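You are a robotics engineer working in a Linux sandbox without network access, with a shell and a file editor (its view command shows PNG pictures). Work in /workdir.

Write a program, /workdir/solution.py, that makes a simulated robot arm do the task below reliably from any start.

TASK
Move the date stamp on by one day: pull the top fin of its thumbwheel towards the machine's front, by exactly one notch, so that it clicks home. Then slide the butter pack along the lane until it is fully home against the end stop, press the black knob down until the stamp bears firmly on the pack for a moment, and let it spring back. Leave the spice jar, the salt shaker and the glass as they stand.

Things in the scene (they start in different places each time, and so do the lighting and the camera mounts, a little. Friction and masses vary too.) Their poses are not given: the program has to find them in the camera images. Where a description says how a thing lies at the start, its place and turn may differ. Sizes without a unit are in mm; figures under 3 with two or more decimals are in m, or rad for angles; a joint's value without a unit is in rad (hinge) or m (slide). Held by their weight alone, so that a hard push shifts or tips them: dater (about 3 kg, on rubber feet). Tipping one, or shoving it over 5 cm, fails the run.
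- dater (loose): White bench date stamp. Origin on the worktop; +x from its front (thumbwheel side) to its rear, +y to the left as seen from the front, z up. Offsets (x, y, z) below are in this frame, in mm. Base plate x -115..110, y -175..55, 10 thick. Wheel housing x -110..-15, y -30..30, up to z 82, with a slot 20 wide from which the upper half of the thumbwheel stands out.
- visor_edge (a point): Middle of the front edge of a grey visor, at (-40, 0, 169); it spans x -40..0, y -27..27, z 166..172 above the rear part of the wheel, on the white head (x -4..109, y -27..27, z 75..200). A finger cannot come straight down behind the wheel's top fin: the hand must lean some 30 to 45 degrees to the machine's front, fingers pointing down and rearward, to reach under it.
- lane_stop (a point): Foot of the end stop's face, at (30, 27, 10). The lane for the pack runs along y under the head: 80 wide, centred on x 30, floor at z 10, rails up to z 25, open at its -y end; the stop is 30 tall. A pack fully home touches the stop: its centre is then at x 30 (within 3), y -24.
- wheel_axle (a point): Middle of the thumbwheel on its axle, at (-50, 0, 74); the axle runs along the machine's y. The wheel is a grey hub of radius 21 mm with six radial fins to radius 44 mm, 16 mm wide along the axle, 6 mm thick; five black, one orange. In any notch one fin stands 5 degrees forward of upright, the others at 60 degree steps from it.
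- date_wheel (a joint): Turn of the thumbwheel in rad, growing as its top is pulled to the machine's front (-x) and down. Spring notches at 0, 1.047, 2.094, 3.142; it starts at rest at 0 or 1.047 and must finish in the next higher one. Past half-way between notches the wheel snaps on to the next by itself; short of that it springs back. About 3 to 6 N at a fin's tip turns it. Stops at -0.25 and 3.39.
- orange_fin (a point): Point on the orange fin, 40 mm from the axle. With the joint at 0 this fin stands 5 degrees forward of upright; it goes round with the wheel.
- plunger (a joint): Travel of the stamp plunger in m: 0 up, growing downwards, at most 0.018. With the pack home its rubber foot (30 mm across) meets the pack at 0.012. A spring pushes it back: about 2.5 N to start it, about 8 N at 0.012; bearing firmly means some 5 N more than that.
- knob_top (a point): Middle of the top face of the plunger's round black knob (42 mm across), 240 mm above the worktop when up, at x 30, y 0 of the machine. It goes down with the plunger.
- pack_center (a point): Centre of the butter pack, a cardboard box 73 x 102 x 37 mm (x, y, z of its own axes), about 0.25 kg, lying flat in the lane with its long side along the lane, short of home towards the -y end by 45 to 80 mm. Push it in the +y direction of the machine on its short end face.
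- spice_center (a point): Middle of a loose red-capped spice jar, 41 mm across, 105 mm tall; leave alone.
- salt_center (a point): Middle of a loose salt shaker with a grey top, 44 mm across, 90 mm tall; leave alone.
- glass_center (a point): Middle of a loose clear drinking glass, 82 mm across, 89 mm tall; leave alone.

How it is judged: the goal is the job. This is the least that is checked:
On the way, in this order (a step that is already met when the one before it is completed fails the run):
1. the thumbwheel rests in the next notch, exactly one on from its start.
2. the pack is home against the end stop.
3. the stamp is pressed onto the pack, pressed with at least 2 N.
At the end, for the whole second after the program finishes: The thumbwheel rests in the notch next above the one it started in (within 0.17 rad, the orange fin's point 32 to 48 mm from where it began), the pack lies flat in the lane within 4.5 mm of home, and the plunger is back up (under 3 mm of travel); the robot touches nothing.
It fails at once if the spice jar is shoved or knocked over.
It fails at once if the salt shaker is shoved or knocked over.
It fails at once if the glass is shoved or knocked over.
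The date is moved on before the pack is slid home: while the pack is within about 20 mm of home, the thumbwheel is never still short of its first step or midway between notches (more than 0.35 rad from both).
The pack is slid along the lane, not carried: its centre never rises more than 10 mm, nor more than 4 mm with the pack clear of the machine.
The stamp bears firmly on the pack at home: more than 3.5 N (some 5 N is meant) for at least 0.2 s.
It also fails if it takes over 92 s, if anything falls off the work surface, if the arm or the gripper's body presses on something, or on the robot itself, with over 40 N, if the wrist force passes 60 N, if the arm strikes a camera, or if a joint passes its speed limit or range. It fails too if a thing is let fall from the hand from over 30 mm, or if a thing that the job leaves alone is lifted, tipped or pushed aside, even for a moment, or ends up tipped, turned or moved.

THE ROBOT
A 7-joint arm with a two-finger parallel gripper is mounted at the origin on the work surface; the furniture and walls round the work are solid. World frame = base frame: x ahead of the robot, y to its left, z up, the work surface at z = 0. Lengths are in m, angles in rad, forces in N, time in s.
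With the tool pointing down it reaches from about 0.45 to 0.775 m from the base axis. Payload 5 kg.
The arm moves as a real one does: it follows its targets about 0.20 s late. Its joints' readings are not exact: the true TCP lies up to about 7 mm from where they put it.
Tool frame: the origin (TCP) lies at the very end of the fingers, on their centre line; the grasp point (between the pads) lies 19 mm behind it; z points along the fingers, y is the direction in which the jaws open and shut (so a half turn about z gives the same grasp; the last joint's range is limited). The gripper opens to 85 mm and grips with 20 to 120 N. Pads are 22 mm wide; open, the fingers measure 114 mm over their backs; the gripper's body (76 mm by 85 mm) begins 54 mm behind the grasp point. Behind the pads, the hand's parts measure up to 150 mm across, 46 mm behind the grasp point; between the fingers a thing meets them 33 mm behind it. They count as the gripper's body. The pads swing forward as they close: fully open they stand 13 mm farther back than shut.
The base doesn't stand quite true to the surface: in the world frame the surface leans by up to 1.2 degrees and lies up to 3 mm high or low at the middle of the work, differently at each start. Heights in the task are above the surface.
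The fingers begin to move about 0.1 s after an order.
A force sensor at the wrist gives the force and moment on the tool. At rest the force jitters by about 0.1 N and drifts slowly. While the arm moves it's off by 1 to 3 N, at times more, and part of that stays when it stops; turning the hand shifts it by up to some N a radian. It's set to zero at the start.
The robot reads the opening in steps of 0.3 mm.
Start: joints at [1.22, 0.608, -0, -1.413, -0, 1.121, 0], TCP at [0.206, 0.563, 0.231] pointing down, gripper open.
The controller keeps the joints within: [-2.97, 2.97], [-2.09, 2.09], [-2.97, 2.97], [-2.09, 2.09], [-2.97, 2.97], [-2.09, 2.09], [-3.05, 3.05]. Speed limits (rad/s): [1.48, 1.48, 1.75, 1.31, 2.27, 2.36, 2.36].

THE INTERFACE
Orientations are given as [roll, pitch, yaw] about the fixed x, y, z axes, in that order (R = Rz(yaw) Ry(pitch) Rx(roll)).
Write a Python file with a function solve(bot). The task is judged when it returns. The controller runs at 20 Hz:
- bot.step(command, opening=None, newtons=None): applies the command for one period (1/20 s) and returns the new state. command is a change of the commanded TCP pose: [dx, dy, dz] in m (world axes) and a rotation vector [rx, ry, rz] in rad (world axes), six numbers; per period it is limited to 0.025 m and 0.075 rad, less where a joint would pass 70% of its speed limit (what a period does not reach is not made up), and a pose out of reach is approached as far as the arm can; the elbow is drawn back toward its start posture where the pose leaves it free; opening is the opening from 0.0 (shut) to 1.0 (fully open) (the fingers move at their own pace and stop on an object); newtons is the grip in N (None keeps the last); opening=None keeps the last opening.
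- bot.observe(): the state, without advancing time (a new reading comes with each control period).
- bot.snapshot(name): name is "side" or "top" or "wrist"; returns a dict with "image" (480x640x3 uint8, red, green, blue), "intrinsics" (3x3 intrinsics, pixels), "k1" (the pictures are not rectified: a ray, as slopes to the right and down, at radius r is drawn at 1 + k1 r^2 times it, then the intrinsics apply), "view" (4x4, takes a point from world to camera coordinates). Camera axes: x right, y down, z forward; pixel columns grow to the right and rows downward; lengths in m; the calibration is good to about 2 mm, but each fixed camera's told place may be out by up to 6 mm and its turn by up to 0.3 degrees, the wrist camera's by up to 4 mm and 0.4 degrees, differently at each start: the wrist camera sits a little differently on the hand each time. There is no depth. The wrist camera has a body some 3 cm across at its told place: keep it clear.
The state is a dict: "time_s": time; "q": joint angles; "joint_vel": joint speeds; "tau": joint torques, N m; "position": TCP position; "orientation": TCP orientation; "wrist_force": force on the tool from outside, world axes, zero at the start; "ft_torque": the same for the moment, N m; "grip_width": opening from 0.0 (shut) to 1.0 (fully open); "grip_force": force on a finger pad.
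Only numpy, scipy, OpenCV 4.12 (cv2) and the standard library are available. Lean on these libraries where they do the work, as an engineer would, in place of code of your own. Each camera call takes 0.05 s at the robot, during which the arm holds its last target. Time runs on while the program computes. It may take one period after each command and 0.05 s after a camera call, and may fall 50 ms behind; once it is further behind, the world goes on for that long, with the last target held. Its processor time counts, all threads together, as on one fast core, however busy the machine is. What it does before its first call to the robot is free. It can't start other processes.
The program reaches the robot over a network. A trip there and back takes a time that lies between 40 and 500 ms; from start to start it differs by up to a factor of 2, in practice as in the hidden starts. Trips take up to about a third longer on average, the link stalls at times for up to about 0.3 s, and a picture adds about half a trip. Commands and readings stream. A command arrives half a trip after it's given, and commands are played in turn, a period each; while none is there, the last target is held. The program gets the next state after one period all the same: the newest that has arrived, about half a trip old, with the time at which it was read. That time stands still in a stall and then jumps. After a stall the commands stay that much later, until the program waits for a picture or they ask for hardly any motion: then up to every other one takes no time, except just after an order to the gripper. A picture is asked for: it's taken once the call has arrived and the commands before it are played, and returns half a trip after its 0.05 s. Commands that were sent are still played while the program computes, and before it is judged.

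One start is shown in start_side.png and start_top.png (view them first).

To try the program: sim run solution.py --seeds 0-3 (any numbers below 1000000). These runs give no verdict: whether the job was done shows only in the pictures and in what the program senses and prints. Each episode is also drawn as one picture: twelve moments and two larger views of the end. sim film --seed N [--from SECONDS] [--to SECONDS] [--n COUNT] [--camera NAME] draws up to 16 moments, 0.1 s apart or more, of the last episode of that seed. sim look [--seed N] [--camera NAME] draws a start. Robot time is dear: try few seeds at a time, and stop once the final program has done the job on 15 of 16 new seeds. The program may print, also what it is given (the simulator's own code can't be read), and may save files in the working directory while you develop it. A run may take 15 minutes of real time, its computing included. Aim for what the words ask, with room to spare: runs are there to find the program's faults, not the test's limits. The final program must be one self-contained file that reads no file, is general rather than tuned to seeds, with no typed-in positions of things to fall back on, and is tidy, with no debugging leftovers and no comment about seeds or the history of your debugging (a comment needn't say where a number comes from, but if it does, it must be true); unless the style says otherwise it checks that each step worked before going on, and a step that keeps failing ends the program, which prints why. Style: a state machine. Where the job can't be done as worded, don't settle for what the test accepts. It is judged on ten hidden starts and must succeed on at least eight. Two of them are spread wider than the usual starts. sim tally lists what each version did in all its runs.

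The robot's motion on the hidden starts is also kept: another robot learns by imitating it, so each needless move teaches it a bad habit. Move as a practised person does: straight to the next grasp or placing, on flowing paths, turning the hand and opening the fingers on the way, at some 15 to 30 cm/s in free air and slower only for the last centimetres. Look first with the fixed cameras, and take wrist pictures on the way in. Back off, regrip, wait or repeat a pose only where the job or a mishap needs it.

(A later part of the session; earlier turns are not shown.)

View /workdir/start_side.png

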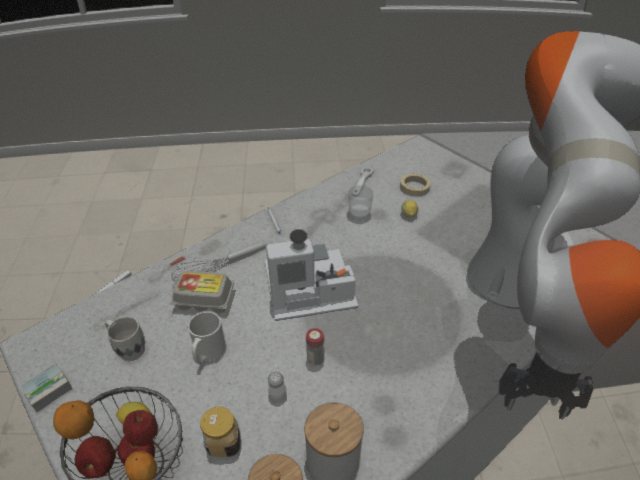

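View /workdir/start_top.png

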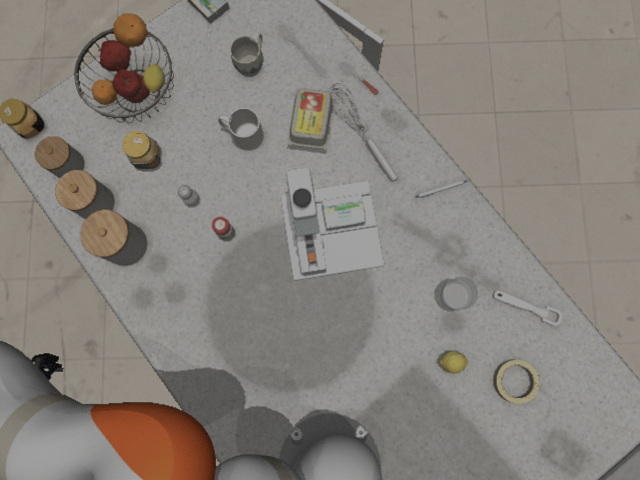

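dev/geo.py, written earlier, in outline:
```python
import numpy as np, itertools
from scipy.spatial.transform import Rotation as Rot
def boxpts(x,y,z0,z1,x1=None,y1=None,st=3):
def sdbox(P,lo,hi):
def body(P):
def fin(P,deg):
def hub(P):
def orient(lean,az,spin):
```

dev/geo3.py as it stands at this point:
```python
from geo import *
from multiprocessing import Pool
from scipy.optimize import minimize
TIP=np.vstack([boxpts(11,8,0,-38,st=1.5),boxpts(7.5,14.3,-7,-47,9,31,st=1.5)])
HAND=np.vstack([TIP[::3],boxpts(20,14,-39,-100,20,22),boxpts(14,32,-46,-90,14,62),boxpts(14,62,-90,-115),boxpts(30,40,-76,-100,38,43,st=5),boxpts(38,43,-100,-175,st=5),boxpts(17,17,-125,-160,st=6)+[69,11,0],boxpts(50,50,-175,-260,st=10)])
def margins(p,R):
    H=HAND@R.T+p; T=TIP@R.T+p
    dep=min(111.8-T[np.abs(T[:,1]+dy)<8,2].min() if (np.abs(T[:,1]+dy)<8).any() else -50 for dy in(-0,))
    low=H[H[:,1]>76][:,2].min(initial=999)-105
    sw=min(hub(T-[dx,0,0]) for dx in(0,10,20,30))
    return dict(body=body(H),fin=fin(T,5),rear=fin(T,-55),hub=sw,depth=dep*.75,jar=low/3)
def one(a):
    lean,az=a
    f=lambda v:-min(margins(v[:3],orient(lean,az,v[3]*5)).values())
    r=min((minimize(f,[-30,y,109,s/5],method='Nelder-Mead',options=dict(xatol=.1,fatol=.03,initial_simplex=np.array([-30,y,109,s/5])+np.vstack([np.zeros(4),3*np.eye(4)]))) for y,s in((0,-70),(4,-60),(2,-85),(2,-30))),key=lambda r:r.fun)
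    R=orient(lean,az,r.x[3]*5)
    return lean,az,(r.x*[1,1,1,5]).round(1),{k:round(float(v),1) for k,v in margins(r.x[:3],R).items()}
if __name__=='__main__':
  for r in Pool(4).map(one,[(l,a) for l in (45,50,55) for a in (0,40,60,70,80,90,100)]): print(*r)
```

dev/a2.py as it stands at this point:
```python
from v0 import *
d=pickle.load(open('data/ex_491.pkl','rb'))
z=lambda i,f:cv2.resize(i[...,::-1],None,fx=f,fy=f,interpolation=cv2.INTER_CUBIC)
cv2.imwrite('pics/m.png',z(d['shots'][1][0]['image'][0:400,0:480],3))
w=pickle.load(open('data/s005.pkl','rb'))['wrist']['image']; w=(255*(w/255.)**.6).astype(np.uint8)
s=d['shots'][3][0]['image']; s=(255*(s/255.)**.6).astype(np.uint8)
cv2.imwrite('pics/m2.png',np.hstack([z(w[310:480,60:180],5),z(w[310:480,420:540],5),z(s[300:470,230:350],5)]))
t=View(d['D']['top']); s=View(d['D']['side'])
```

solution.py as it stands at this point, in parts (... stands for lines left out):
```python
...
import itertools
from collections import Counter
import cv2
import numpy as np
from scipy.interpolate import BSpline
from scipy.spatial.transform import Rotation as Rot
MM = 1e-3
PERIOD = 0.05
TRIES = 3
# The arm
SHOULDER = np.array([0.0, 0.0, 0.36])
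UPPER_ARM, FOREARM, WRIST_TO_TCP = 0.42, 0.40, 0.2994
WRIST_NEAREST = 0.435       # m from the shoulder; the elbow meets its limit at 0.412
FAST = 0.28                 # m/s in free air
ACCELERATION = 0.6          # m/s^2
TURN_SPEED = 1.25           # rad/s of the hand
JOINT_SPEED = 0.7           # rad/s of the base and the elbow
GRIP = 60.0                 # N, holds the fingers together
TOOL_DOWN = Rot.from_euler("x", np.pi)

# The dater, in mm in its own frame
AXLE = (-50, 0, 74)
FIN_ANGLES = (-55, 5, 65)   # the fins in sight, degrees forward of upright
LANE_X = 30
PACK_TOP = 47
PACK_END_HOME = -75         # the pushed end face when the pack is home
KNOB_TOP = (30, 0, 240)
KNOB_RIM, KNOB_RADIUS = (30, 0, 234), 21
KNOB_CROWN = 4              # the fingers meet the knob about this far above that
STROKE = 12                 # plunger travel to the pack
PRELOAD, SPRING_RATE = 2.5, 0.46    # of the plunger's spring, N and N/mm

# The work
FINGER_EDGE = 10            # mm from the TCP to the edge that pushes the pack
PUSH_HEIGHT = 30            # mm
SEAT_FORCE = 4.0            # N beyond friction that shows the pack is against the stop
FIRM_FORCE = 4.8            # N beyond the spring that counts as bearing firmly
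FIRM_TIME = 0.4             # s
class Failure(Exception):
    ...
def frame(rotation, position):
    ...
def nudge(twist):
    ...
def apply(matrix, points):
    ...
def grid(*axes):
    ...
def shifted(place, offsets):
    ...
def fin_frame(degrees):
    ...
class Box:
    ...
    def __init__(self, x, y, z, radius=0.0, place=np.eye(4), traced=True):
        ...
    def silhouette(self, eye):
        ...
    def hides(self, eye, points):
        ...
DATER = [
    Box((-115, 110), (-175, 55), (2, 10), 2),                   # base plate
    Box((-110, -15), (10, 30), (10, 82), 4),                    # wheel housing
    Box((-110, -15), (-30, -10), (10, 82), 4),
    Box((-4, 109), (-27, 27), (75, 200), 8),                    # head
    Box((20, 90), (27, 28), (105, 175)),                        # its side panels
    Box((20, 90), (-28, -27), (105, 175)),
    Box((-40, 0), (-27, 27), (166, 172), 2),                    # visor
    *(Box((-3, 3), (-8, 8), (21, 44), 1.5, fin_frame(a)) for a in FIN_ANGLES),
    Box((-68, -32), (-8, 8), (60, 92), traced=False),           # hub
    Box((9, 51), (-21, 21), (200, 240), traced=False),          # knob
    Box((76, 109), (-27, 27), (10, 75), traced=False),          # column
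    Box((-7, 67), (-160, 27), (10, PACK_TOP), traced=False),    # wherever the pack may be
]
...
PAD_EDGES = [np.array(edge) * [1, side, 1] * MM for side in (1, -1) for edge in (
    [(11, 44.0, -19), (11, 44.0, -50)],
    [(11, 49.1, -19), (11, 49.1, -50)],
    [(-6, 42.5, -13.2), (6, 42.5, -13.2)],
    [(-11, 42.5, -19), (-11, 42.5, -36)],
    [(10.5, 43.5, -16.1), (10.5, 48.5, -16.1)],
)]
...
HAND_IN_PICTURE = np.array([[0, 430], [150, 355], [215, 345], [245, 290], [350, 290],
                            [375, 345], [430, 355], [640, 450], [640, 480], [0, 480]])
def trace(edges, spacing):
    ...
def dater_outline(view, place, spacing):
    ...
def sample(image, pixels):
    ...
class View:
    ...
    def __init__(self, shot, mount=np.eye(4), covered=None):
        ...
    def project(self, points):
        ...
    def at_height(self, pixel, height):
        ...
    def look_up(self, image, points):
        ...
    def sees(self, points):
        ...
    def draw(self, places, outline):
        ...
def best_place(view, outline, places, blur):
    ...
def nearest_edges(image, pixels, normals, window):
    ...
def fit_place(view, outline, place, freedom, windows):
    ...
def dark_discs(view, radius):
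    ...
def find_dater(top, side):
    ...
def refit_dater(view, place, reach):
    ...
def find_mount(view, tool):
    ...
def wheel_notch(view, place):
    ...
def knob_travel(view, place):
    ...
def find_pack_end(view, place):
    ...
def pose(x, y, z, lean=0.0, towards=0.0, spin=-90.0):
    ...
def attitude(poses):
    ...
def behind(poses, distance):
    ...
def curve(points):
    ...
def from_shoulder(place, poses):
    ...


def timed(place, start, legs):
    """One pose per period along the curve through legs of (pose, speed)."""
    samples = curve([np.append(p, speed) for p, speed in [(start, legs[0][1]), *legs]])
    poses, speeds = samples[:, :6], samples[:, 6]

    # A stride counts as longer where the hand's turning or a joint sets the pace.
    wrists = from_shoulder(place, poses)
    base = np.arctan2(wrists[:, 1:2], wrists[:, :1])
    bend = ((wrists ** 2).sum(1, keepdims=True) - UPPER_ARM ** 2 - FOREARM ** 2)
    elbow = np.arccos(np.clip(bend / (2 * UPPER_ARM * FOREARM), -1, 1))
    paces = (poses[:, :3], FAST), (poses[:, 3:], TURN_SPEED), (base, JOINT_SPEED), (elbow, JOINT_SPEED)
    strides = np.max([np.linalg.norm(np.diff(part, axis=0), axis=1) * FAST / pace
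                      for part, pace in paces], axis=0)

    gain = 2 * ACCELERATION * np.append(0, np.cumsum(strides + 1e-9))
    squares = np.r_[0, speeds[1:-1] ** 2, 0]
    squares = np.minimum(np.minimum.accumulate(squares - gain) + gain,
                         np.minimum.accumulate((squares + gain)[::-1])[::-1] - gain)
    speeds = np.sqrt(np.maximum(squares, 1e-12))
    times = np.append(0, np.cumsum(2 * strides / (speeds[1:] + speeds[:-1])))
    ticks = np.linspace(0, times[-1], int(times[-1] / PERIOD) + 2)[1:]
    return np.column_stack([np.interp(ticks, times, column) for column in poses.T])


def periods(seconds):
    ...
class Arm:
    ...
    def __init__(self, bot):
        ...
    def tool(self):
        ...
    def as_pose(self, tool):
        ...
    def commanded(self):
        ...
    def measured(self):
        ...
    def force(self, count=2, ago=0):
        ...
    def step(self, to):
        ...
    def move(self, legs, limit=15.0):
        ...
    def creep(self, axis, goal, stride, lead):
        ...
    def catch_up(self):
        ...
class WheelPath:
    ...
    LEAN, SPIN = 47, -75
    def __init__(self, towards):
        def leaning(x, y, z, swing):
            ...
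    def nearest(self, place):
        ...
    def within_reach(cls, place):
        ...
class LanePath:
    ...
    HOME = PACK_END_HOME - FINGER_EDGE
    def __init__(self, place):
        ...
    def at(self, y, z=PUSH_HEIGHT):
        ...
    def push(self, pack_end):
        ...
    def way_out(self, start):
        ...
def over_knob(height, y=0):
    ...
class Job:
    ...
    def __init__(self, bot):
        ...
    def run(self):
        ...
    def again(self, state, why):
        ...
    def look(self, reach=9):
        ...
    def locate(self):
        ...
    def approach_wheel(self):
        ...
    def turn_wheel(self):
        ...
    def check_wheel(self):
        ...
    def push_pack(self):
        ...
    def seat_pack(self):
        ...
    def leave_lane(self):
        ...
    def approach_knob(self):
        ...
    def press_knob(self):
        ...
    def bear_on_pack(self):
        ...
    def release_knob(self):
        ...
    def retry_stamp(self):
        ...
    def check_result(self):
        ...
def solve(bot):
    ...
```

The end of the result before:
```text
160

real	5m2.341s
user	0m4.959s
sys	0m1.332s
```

```bash
cd /workdir; python3 - <<'E'
s=open('solution.py').read()
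s=s.replace("(30, 0, 234), 21","(30, 0, 232), 21")
s=s.replace("""    paces = (poses[:, :3], FAST), (poses[:, 3:], TURN_SPEED), (base, JOINT_SPEED), (elbow, JOINT_SPEED)
""","""    paces = [(poses[:, :3], FAST), (poses[:, 3:], TURN_SPEED), (wrists, WRIST_SPEED),
             (base, JOINT_SPEED), (elbow, JOINT_SPEED)]
""").replace("JOINT_SPEED = 0.7 ","WRIST_SPEED = 0.33          # m/s\nJOINT_SPEED = 0.7 ")
s=s.replace("where the hand's turning or a joint sets","where the hand's turning, the wrist or a joint sets")
open('solution.py','w').write(s)
E
python3 dev/t2.py | tail -18 | cut -c1-90
cat > dev/t4.py <<'E'
import sys; sys.path.insert(0,'.')
from solution import *
import pickle,glob
np.set_printoptions(precision=1,suppress=True,linewidth=200)
refs=[pickle.load(open(f'data/s{k:03d}.pkl','rb')) for k in(0,3,9)]
sift=cv2.SIFT_create(3000,contrastThreshold=.01); g=lambda i:cv2.createCLAHE(2,(4,4)).apply(cv2.cvtColor(i,cv2.COLOR_RGB2GRAY))
DB={}
for n in('top','side'):
    P=[];D=[]
    for r in refs:
        v=View(r[n]); k,d=sift.detectAndCompute(g(r[n]['image']),None); DB.setdefault(n,[]).append((np.array([v.at_height(p.pt,0.) for p in k]),d))
def shot(seed,n):
    im=cv2.imread(f'data/look/{seed}_{n}.png')[...,::-1].copy(); k,d=sift.detectAndCompute(g(im),None); A=[];B=[]; r=refs[0][n]
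    for P,D in DB[n]:
        for a,b in cv2.BFMatcher().knnMatch(d,D,k=2):
            if a.distance<.75*b.distance and .25<P[a.trainIdx][0]<1.1 and abs(P[a.trainIdx][1])<.6: A.append(P[a.trainIdx]);B.append(k[a.queryIdx].pt)
    A=np.array(A);B=np.array(B); dist=np.array([r['k1'],0,0,0])
    ok,rv,tv,inl=cv2.solvePnPRansac(A,B,r['intrinsics'],dist,reprojectionError=1.2,iterationsCount=600); inl=inl[:,0]
    from scipy.optimize import least_squares
    def V(x): return nudge(x)@r['view']
    def f(x): return np.r_[(View(dict(r,view=V(x))).project(A[inl])-B[inl]).ravel(),(np.linalg.inv(V(x))[:3,3]-np.linalg.inv(r['view'])[:3,3])/.02]
    return dict(r,image=im,view=V(least_squares(f,np.zeros(6)).x))
ims=[];out={}
for seed in range(100,180):
    a,b=shot(seed,'top'),shot(seed,'side'); top=View(a); P,m=find_dater(top,View(b)); e=find_pack_end(top,P); w=WheelPath.within_reach(P); out[seed]=(a,b)
    print(seed,P[:2,3]*1e3,Rot.from_matrix(P[:3,:3]).as_euler('xyz',degrees=True)[2].round(1),round(m,2),e,np.degrees(np.arctan2(-w.hooked[3],-w.hooked[4])).round(),w.nearest(P).round(3))
    # top view rectified into the dater's frame
    G=grid(np.arange(200,-220,-2.),np.arange(180,-400,-2.),(47,)); im=sample(top.image,top.project(apply(P,G)).reshape(210,290,2))[...,::-1].astype(np.uint8).copy()
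    if e: cv2.line(im,(int((180-e)/2),60),(int((180-e)/2),110),(0,0,255),1)
    cv2.putText(im,str(seed),(2,12),0,.45,(0,255,255)); ims.append(im)
pickle.dump(out,open('data/looks.pkl','wb'))
cv2.imwrite('pics/m.png',np.vstack([np.hstack(ims[i*8:i*8+8]) for i in range(10)]))
E
python3 dev/t4.py
```

View /workdir/pics/m.png

```text
(0.45, -0.02, -17) 70 ['0.40/j7', '0.18/j1', '0.49/j1', '0.46/j1', '0.41/j2'] [1.24 0.84 0
(0.45, -0.02, 0) 90 ['0.37/j7', '0.17/j6', '0.51/j1', '0.46/j4', '0.40/j2'] [1.22 0.84 0.6
(0.45, -0.02, 17) 100 ['0.38/j7', '0.19/j1', '0.55/j1', '0.52/j4', '0.39/j2'] [1.23 0.89 0
(0.45, 0.26, -17) 65 ['0.43/j7', '0.29/j4', '0.42/j4', '0.45/j1', '0.44/j4'] [1.31 1.04 0.
(0.45, 0.26, 0) 65 ['0.46/j7', '0.19/j4', '0.41/j1', '0.45/j1', '0.36/j2'] [1.46 0.95 0.62
(0.45, 0.26, 17) 65 ['0.49/j7', '0.17/j1', '0.52/j1', '0.41/j1', '0.34/j2'] [1.6  0.87 0.6
(0.55, -0.02, -17) 65 ['0.38/j7', '0.17/j1', '0.51/j1', '0.41/j1', '0.32/j2'] [1.22 0.94 0
(0.55, -0.02, 0) 65 ['0.42/j7', '0.22/j1', '0.60/j1', '0.41/j4', '0.31/j2'] [1.27 0.93 0.7
(0.55, -0.02, 17) 85 ['0.37/j7', '0.21/j1', '0.59/j1', '0.52/j4', '0.31/j2'] [1.24 1.   0.
(0.55, 0.26, -17) 65 ['0.41/j7', '0.32/j4', '0.43/j4', '0.39/j1', '0.48/j4'] [1.24 1.18 0.
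(0.55, 0.26, 0) 65 ['0.43/j7', '0.17/j4', '0.42/j1', '0.38/j1', '0.39/j4'] [1.31 1.04 0.63
(0.55, 0.26, 17) 65 ['0.45/j7', '0.17/j1', '0.51/j1', '0.35/j1', '0.28/j1'] [1.43 0.96 0.6
(0.65, -0.02, -17) 65 ['0.35/j7', '0.14/j1', '0.46/j1', '0.35/j1', '0.41/j4'] [1.22 1.06 0
(0.65, -0.02, 0) 65 ['0.36/j7', '0.20/j1', '0.53/j1', '0.34/j4', '0.32/j4'] [1.22 1.05 0.7
(0.65, -0.02, 17) 65 ['0.36/j7', '0.23/j1', '0.62/j1', '0.53/j4', '0.34/j4'] [1.24 1.17 0.
(0.65, 0.26, -17) 65 ['0.47/j4', '0.34/j4', '0.51/j4', '0.31/j1', '0.53/j4'] [1.22 1.43 0.
(0.65, 0.26, 0) 65 ['0.40/j7', '0.17/j4', '0.39/j1', '0.32/j1', '0.52/j4'] [1.24 1.17 0.62
(0.65, 0.26, 17) 65 ['0.42/j7', '0.17/j1', '0.47/j1', '0.31/j1', '0.47/j4'] [1.29 1.11 0.6
100 [490.8 144.6] -10.3 0.82 -127.5 65.0 0.488
101 [630.2 141.9] 1.7 0.89 -121.5 65.0 0.591
102 [579.3  61.8] -3.3 0.76 -125.5 65.0 0.527
103 [542.3 -38.3] 8.4 0.8 -144.5 80.0 0.449
104 [546.1  52.5] -6.5 0.68 -130.5 65.0 0.509
105 [630.   78.3] 1.1 0.77 -127.5 65.0 0.559
106 [528.7 -31.3] -2.1 0.81 -142.5 70.0 0.45
107 [547.1  70. ] 5.9 0.8 -142.5 65.0 0.463
108 [631.4 154.7] -1.4 0.75 -139.5 65.0 0.614
109 [542.4 187.8] -3.8 0.72 -149.5 65.0 0.546
110 [570.7  33.1] 0.3 0.84 -152.5 65.0 0.488
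111 [543.4   4.7] 2.9 0.92 -124.5 65.0 0.438
112 [565.2 104.6] -11.0 0.85 -125.5 65.0 0.546
113 [568.6  46.5] 2.7 0.87 -137.5 65.0 0.482
114 [599.8  90.9] 4.9 0.82 -141.5 65.0 0.522
115 [484.8 -54.4] 7.0 0.85 -132.5 95.0 0.446
116 [567.   53.7] 11.2 0.83 -143.5 65.0 0.446
117 [611.    7.4] -3.0 0.84 -128.5 65.0 0.526
118 [556.5 110.8] -6.3 0.75 -129.5 65.0 0.538
119 [549.8 104.9] -8.4 0.8 -134.5 65.0 0.531
120 [615.8  51.7] 5.4 0.89 -119.5 65.0 0.513
121 [636.1  64.1] 1.7 0.81 -140.5 65.0 0.553
122 [535.7  -4.8] -5.1 0.81 -129.5 65.0 0.464
123 [485.9  -8.9] -7.7 0.88 -121.5 70.0 0.448
124 [628.  205.1] 5.0 0.66 -148.5 65.0 0.614
125 [499.3 119.4] -7.6 0.79 -126.5 65.0 0.488
126 [561.8  90.7] 11.6 0.86 -128.5 65.0 0.461
127 [575.5  78.2] 10.4 0.84 -122.5 65.0 0.47
128 [491.4  67. ] -1.8 0.93 -122.5 65.0 0.453
129 [575.2 107.2] 9.7 0.79 -122.5 65.0 0.49
130 [509.3 -85.2] -2.3 0.8 -152.5 80.0 0.448
131 [560.3 136.1] -8.1 0.83 -122.5 65.0 0.548
132 [549.7  89.2] 8.5 0.86 -134.5 65.0 0.465
133 [551.1  -4. ] 1.8 0.81 -123.5 65.0 0.446
134 [588.4 152.9] 5.1 0.73 -123.5 65.0 0.55
135 [544.8   6.8] 10.8 0.83 -122.5 75.0 0.442
136 [512.5  60.7] -3.2 0.91 -119.5 65.0 0.472
137 [495.7 -93.3] 3.1 0.86 -135.5 90.0 0.445
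138 [534.6   4.6] 10.6 0.83 -132.5 80.0 0.451
139 [470.9 166.3] -9.7 0.86 -128.5 65.0 0.478
140 [565.4  21.7] -6.5 0.91 -136.5 65.0 0.51
141 [573.5 151.8] -7.4 0.87 -140.5 65.0 0.564
142 [514.9   6.9] 10.8 0.8 -147.5 85.0 0.453
143 [558.6 111.6] 5.6 0.74 -143.5 65.0 0.499
144 [526.  -55.9] -11.0 0.74 -116.5 65.0 0.46
145 [589.7  97.1] -7.0 0.91 -143.5 65.0 0.566
146 [574.2 101.8] -4.1 0.87 -149.5 65.0 0.55
147 [599.1 149.1] 1.2 0.83 -148.5 65.0 0.574
148 [589.3 171.6] 3.6 0.79 -122.5 65.0 0.57
149 [522.9 120. ] 4.7 0.78 -135.5 65.0 0.482
150 [525.8  90.8] -1.4 0.75 -129.5 65.0 0.493
151 [534.6  69. ] 4.7 0.91 -155.5 65.0 0.458
152 [588.3  99.2] 2.6 0.79 -123.5 65.0 0.529
153 [520.5 137.7] 8.3 0.85 -139.5 65.0 0.475
154 [557.  67.] -7.1 0.79 -135.5 65.0 0.529
155 [574.3  75.4] 3.1 0.82 -143.5 65.0 0.501
156 [498.8  24.8] -10.3 0.89 -121.5 65.0 0.471
157 [545.2 144.5] -7.1 0.84 -153.5 65.0 0.536
158 [533.6 152.8] 2.5 0.68 -140.5 65.0 0.522
159 [558.   57.3] -3.0 0.74 -121.5 65.0 0.506
160 [531.1 104.4] 5.5 0.82 -143.5 65.0 0.474
161 [595.9 168.7] -5.4 0.74 -127.5 65.0 0.589
162 [488.7  25.7] 6.2 0.88 -144.5 80.0 0.442
163 [593.  163.1] 10.9 0.78 -140.5 65.0 0.533
164 [512.4 136.4] -7.3 0.84 -136.5 65.0 0.504
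165 [555.  155.6] 10.7 0.77 -151.5 65.0 0.501
166 [645.8  47.3] -6.8 0.86 -138.5 65.0 0.593
167 [505.8 138.2] -8.1 0.86 -141.5 65.0 0.499
168 [581.9  57.8] 7.7 0.85 -150.5 65.0 0.476
169 [567.7 142.1] 3.7 0.8 -125.5 65.0 0.534
170 [577.3  90.1] 11.4 0.85 -155.5 65.0 0.474
171 [531.  190.1] -5.0 0.8 -140.5 65.0 0.537
172 [573.3  69.6] -4.7 0.86 -137.5 65.0 0.533
173 [505.4 -61.8] -0.3 0.84 -124.5 80.0 0.444
174 [628.5 124. ] -1.7 0.75 -119.5 65.0 0.595
175 [488.2  -1.1] -10.3 0.85 -128.5 65.0 0.45
176 [612.9   5.6] 6.9 0.83 -120.5 65.0 0.483
177 [637.6 140.7] 0.4 0.85 -125.5 65.0 0.603
178 [520.5 -15.6] 7.5 0.79 -136.5 80.0 0.443
179 [604.2 218.5] -8.1 0.78 -143.5 65.0 0.614
```

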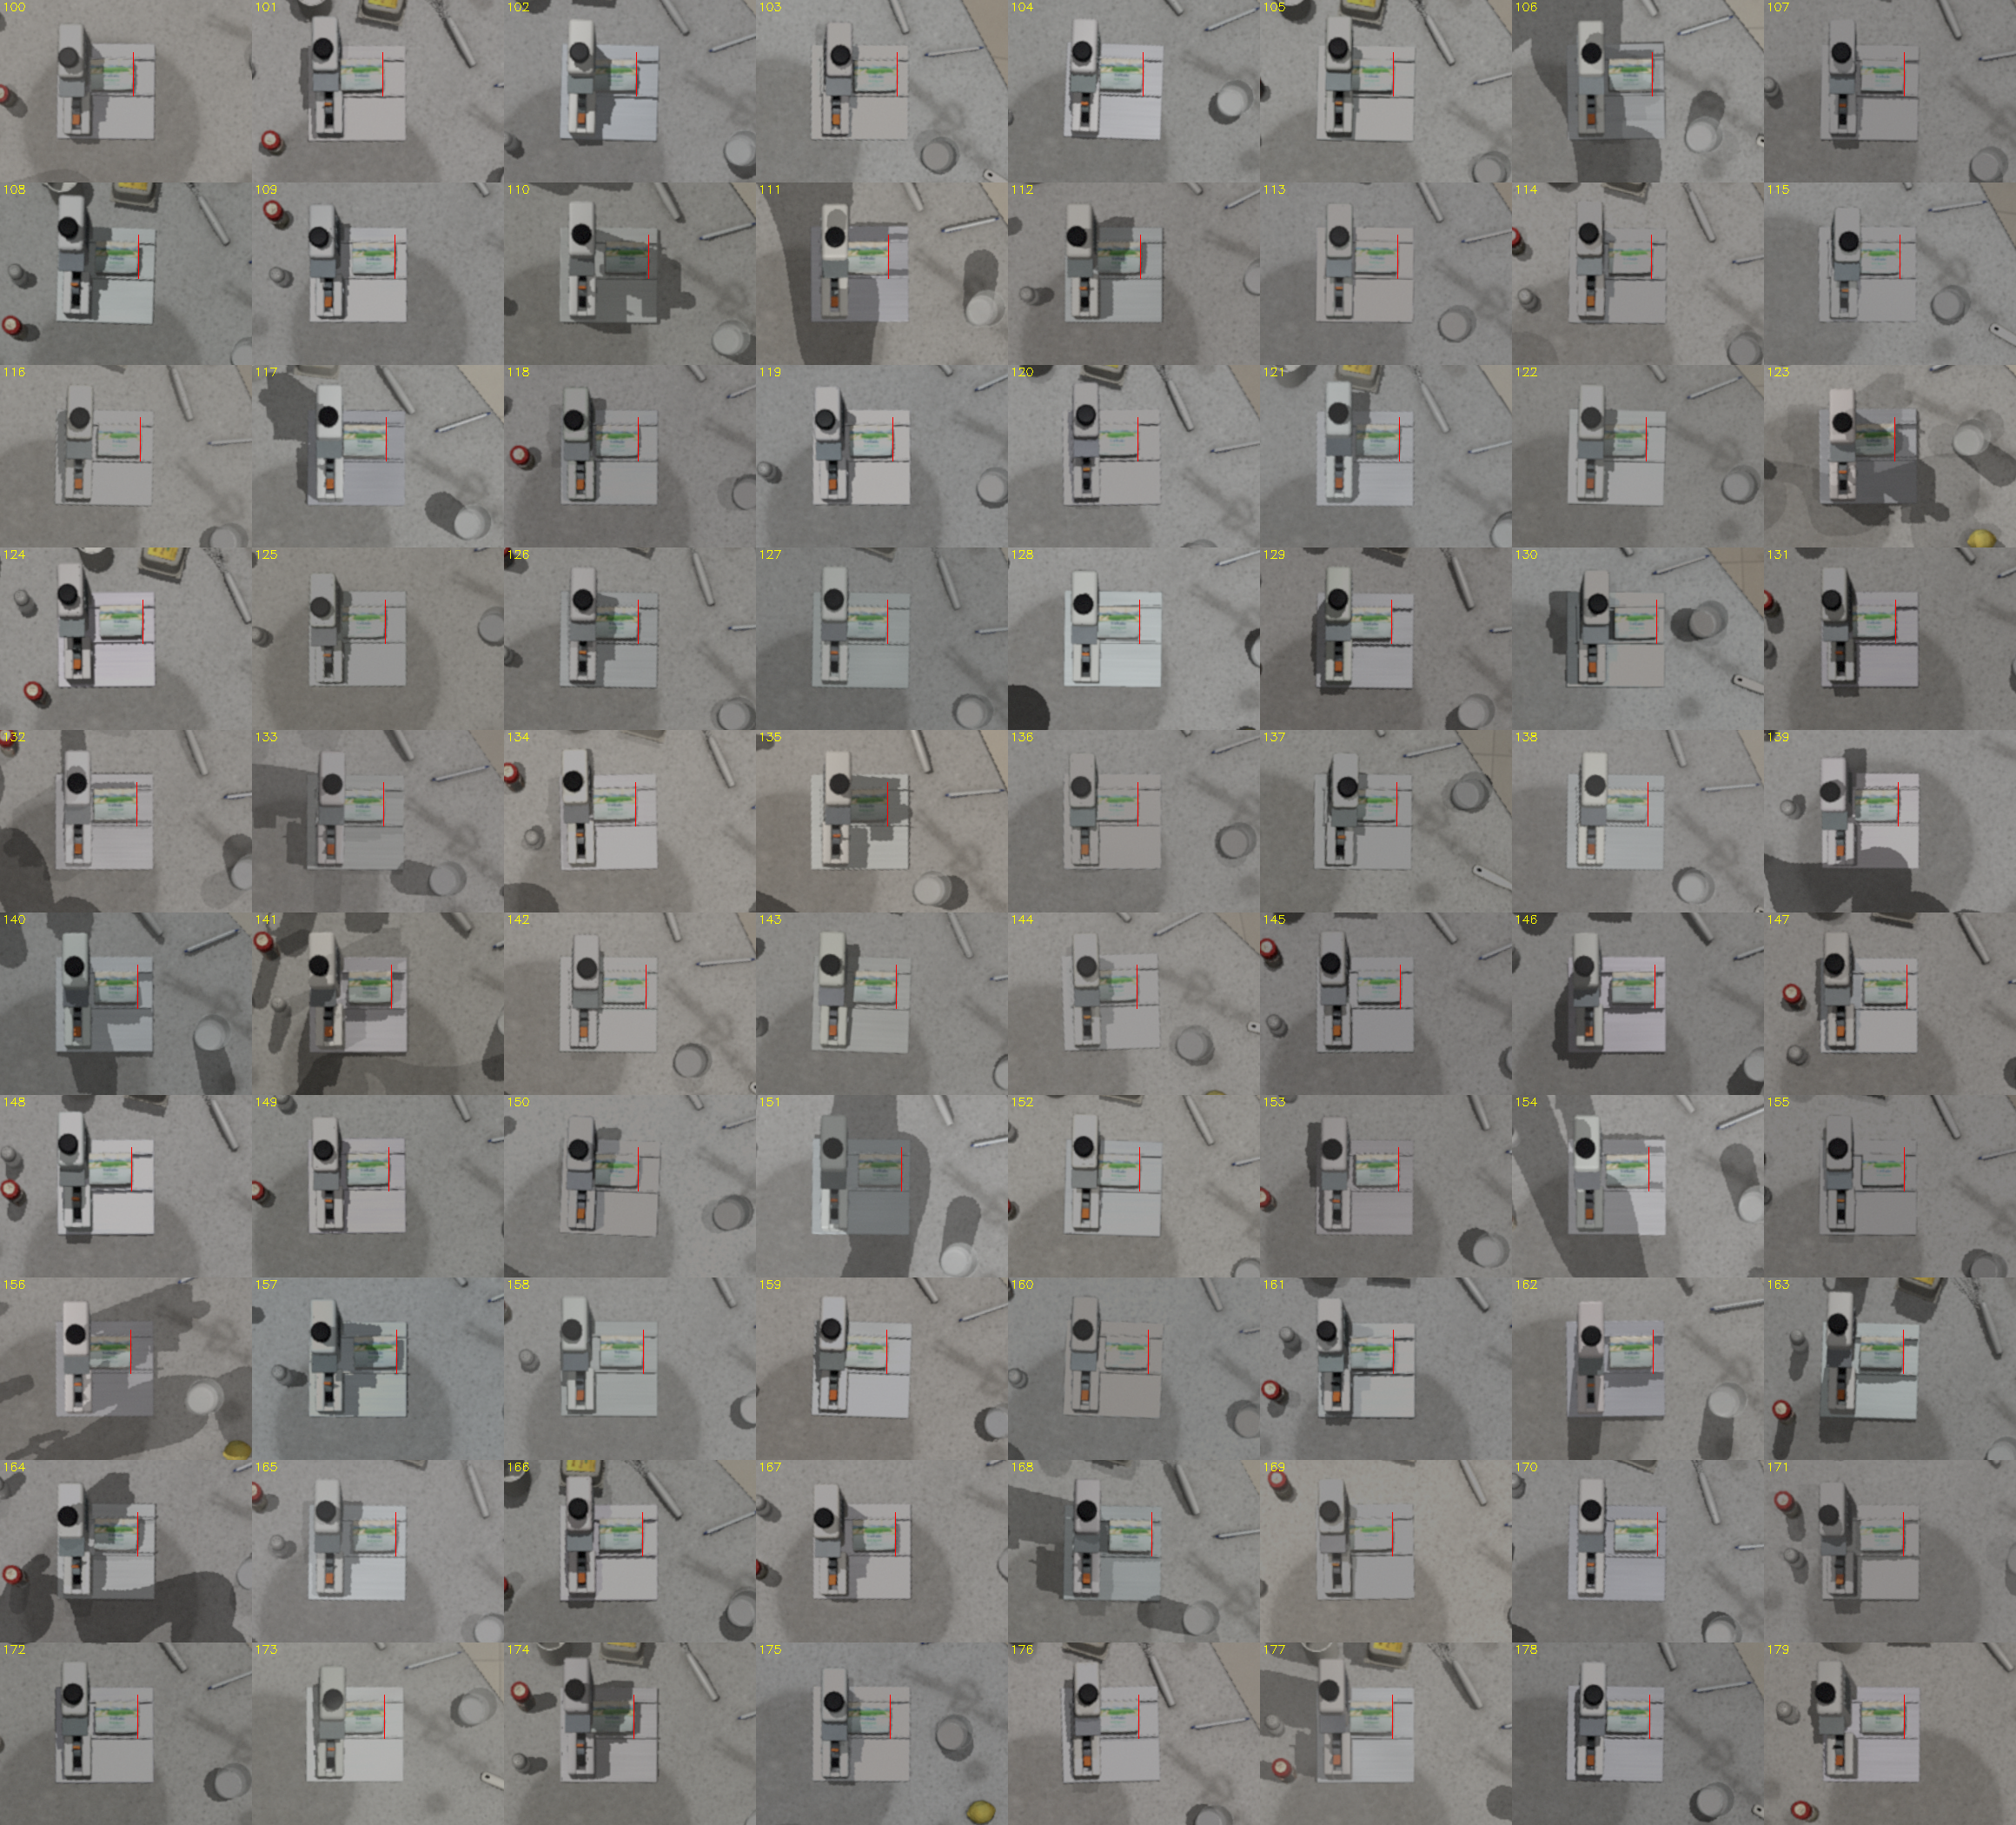

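```bash
cd /workdir; cat > dev/t5.py <<'E'
import sys; sys.path.insert(0,'.')
from solution import *
import pickle,glob,time
from multiprocessing import Pool
np.set_printoptions(precision=2,suppress=True,linewidth=200)
def one(f):
    cv2.setNumThreads(1); d=pickle.load(open(f,'rb')); rng=np.random.default_rng(0); out=[]
    for j,(n,sh,k,P) in enumerate(d['shots'][3:6]):
        v=View(sh,d['mount'],HAND_IN_PICTURE); T,m=refit_dater(v,P,21); T,m=refit_dater(v,T,3); E=[];M=[]; t=time.process_time()
        for _ in range(20):
            x=rng.uniform(-1,1,6)*([.016,.016,.009,.025,.025,.07] if j==0 else [.006,.006,.004,.012,.012,.02])
            Q,q=refit_dater(v,T@nudge(x),21 if j==0 else 9); p=[[-.05,0,.11],[.03,-.08,.03],[.03,0,.24]][j]
            E.append(np.linalg.norm(apply(Q,p)-apply(T,p))*1e3); M.append(q)
        E=np.array(E);M=np.array(M); out.append(f'm={m:.2f} med {np.median(E):.2f} bad {[(float(round(e,1)),float(round(q,2))) for e,q in zip(E,M) if e>1]} t {(time.process_time()-t)/20:.2f}')
    return f,out
if __name__=='__main__':
  for f,o in Pool(4).map(one,sorted(glob.glob('data/r*.pkl'))): print(f,*o,sep='\n   ')
E
OMP_NUM_THREADS=1 OPENBLAS_NUM_THREADS=1 python3 dev/t5.py
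cat > dev/geo4.py <<'E'
from geo import *
from geo3 import HAND
from multiprocessing import Pool
TIP=np.vstack([boxpts(11,7.5,1,-38,st=1.5),boxpts(7.5,14.3,-6,-35,st=1.5)])
def one(a):
    az,lean=a; out=[]
    for spin in range(-105,-14,15):
        R=orient(lean,az,spin); H=HAND@R.T; T=TIP@R.T; best=(-9,)
        for y in (6,8,10):
            z=109.5-(y-6)*np.tan(np.radians(lean))
            for x in np.arange(-42,-20,.5):
                if fin(T+[x,y,z],5)>4.5: break
            best=max(best,(round(float(body(H+[x,y,z])),1),spin,float(x),y))
        out.append(best)
    return az,lean,sorted(out)[::-1][:4],round(float(wristdist((.47,-.1),14,(-35,6,109),R)[0]),3)
if __name__=='__main__':
  for r in Pool(4).map(one,[(a,l) for a in(65,80,90,100,110) for l in(47,53,60)]): print(*r)
E
cd dev; python3 geo4.py
```

```text
data/r0.pkl
   m=0.80 med 1.05 bad [(1.3, 0.55), (1.3, 0.37), (2.1, 0.69), (2.0, 0.69), (2.1, 0.54), (3.7, 0.38), (2.1, 0.65), (2.3, 0.44), (1.4, 0.58), (3.3, 0.51)] t 0.09
   m=0.76 med 0.09 bad [(2.8, 0.68), (2.6, 0.67), (2.6, 0.69), (2.8, 0.67)] t 0.03
   m=0.80 med 0.06 bad [] t 0.04
data/r4.pkl
   m=0.80 med 0.41 bad [(1.3, 0.6), (4.1, 0.68), (3.1, 0.69), (3.5, 0.34), (1.1, 0.62), (2.8, 0.56), (2.9, 0.56), (10.0, 0.41), (4.7, 0.43)] t 0.10
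   m=0.74 med 0.25 bad [] t 0.03
   m=0.74 med 0.09 bad [(3.4, 0.8), (3.4, 0.81)] t 0.04
data/r5.pkl
   m=0.77 med 0.69 bad [(4.0, 0.41), (2.1, 0.66), (2.1, 0.68), (3.6, 0.42), (5.3, 0.31), (1.1, 0.47), (2.0, 0.68), (1.5, 0.78)] t 0.10
   m=0.82 med 0.05 bad [] t 0.03
   m=0.75 med 0.05 bad [] t 0.03
data/r6.pkl
   m=0.84 med 0.23 bad [(1.2, 0.61), (3.8, 0.44), (3.8, 0.43), (1.3, 0.61), (1.3, 0.46), (3.6, 0.38), (1.4, 0.77)] t 0.10
   m=0.79 med 0.08 bad [] t 0.03
   m=0.79 med 0.08 bad [(4.2, 0.82)] t 0.03
65 47 [(11.0, -75, -29.5, 10), (10.6, -60, -29.5, 10), (8.3, -90, -28.5, 10), (7.4, -45, -28.0, 10)] 0.308
65 53 [(12.8, -75, -29.5, 10), (11.9, -60, -29.0, 10), (11.8, -45, -28.0, 10), (11.7, -90, -28.0, 10)] 0.304
65 60 [(13.1, -75, -28.5, 8), (11.7, -60, -28.0, 8), (11.5, -90, -27.5, 8), (11.2, -45, -27.0, 8)] 0.306
80 47 [(8.3, -60, -31.5, 10), (7.7, -75, -31.5, 10), (7.0, -45, -29.5, 10), (6.9, -90, -30.5, 10)] 0.362
80 53 [(9.9, -45, -30.0, 10), (9.4, -60, -31.5, 10), (8.7, -75, -31.5, 10), (8.0, -105, -30.0, 10)] 0.364
80 60 [(10.2, -75, -32.0, 10), (9.4, -105, -30.5, 10), (9.3, -60, -32.0, 10), (9.2, -90, -30.0, 10)] 0.37
90 47 [(7.1, -60, -33.0, 10), (5.3, -75, -33.0, 10), (3.4, -45, -31.5, 10), (3.3, -90, -31.5, 10)] 0.4
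90 53 [(8.5, -60, -34.0, 10), (8.4, -45, -32.5, 10), (7.6, -105, -35.0, 10), (6.4, -75, -33.5, 10)] 0.405
90 60 [(9.8, -30, -31.5, 10), (9.7, -15, -32.5, 10), (9.6, -105, -35.0, 10), (8.9, -45, -32.0, 10)] 0.413
100 47 [(4.5, -60, -35.0, 10), (3.0, -75, -35.0, 10), (1.1, -90, -33.5, 10), (-0.4, -105, -36.0, 10)] 0.438
100 53 [(7.0, -60, -36.0, 10), (4.3, -75, -35.5, 10), (3.2, -45, -33.5, 10), (2.8, -105, -36.0, 10)] 0.445
100 60 [(9.0, -30, -32.0, 10), (8.1, -15, -33.0, 10), (7.8, -45, -33.0, 10), (6.9, -60, -35.5, 10)] 0.456
110 47 [(0.9, -60, -37.0, 10), (0.2, -75, -36.5, 10), (-1.5, -90, -35.0, 10), (-2.4, -30, -33.0, 10)] 0.474
110 53 [(2.7, -60, -37.0, 10), (1.7, -75, -37.5, 10), (1.0, -45, -35.0, 10), (-0.3, -90, -36.5, 10)] 0.484
110 60 [(6.0, -45, -35.5, 10), (4.7, -60, -37.0, 10), (4.1, -30, -33.5, 10), (2.9, -75, -38.0, 10)] 0.498
```

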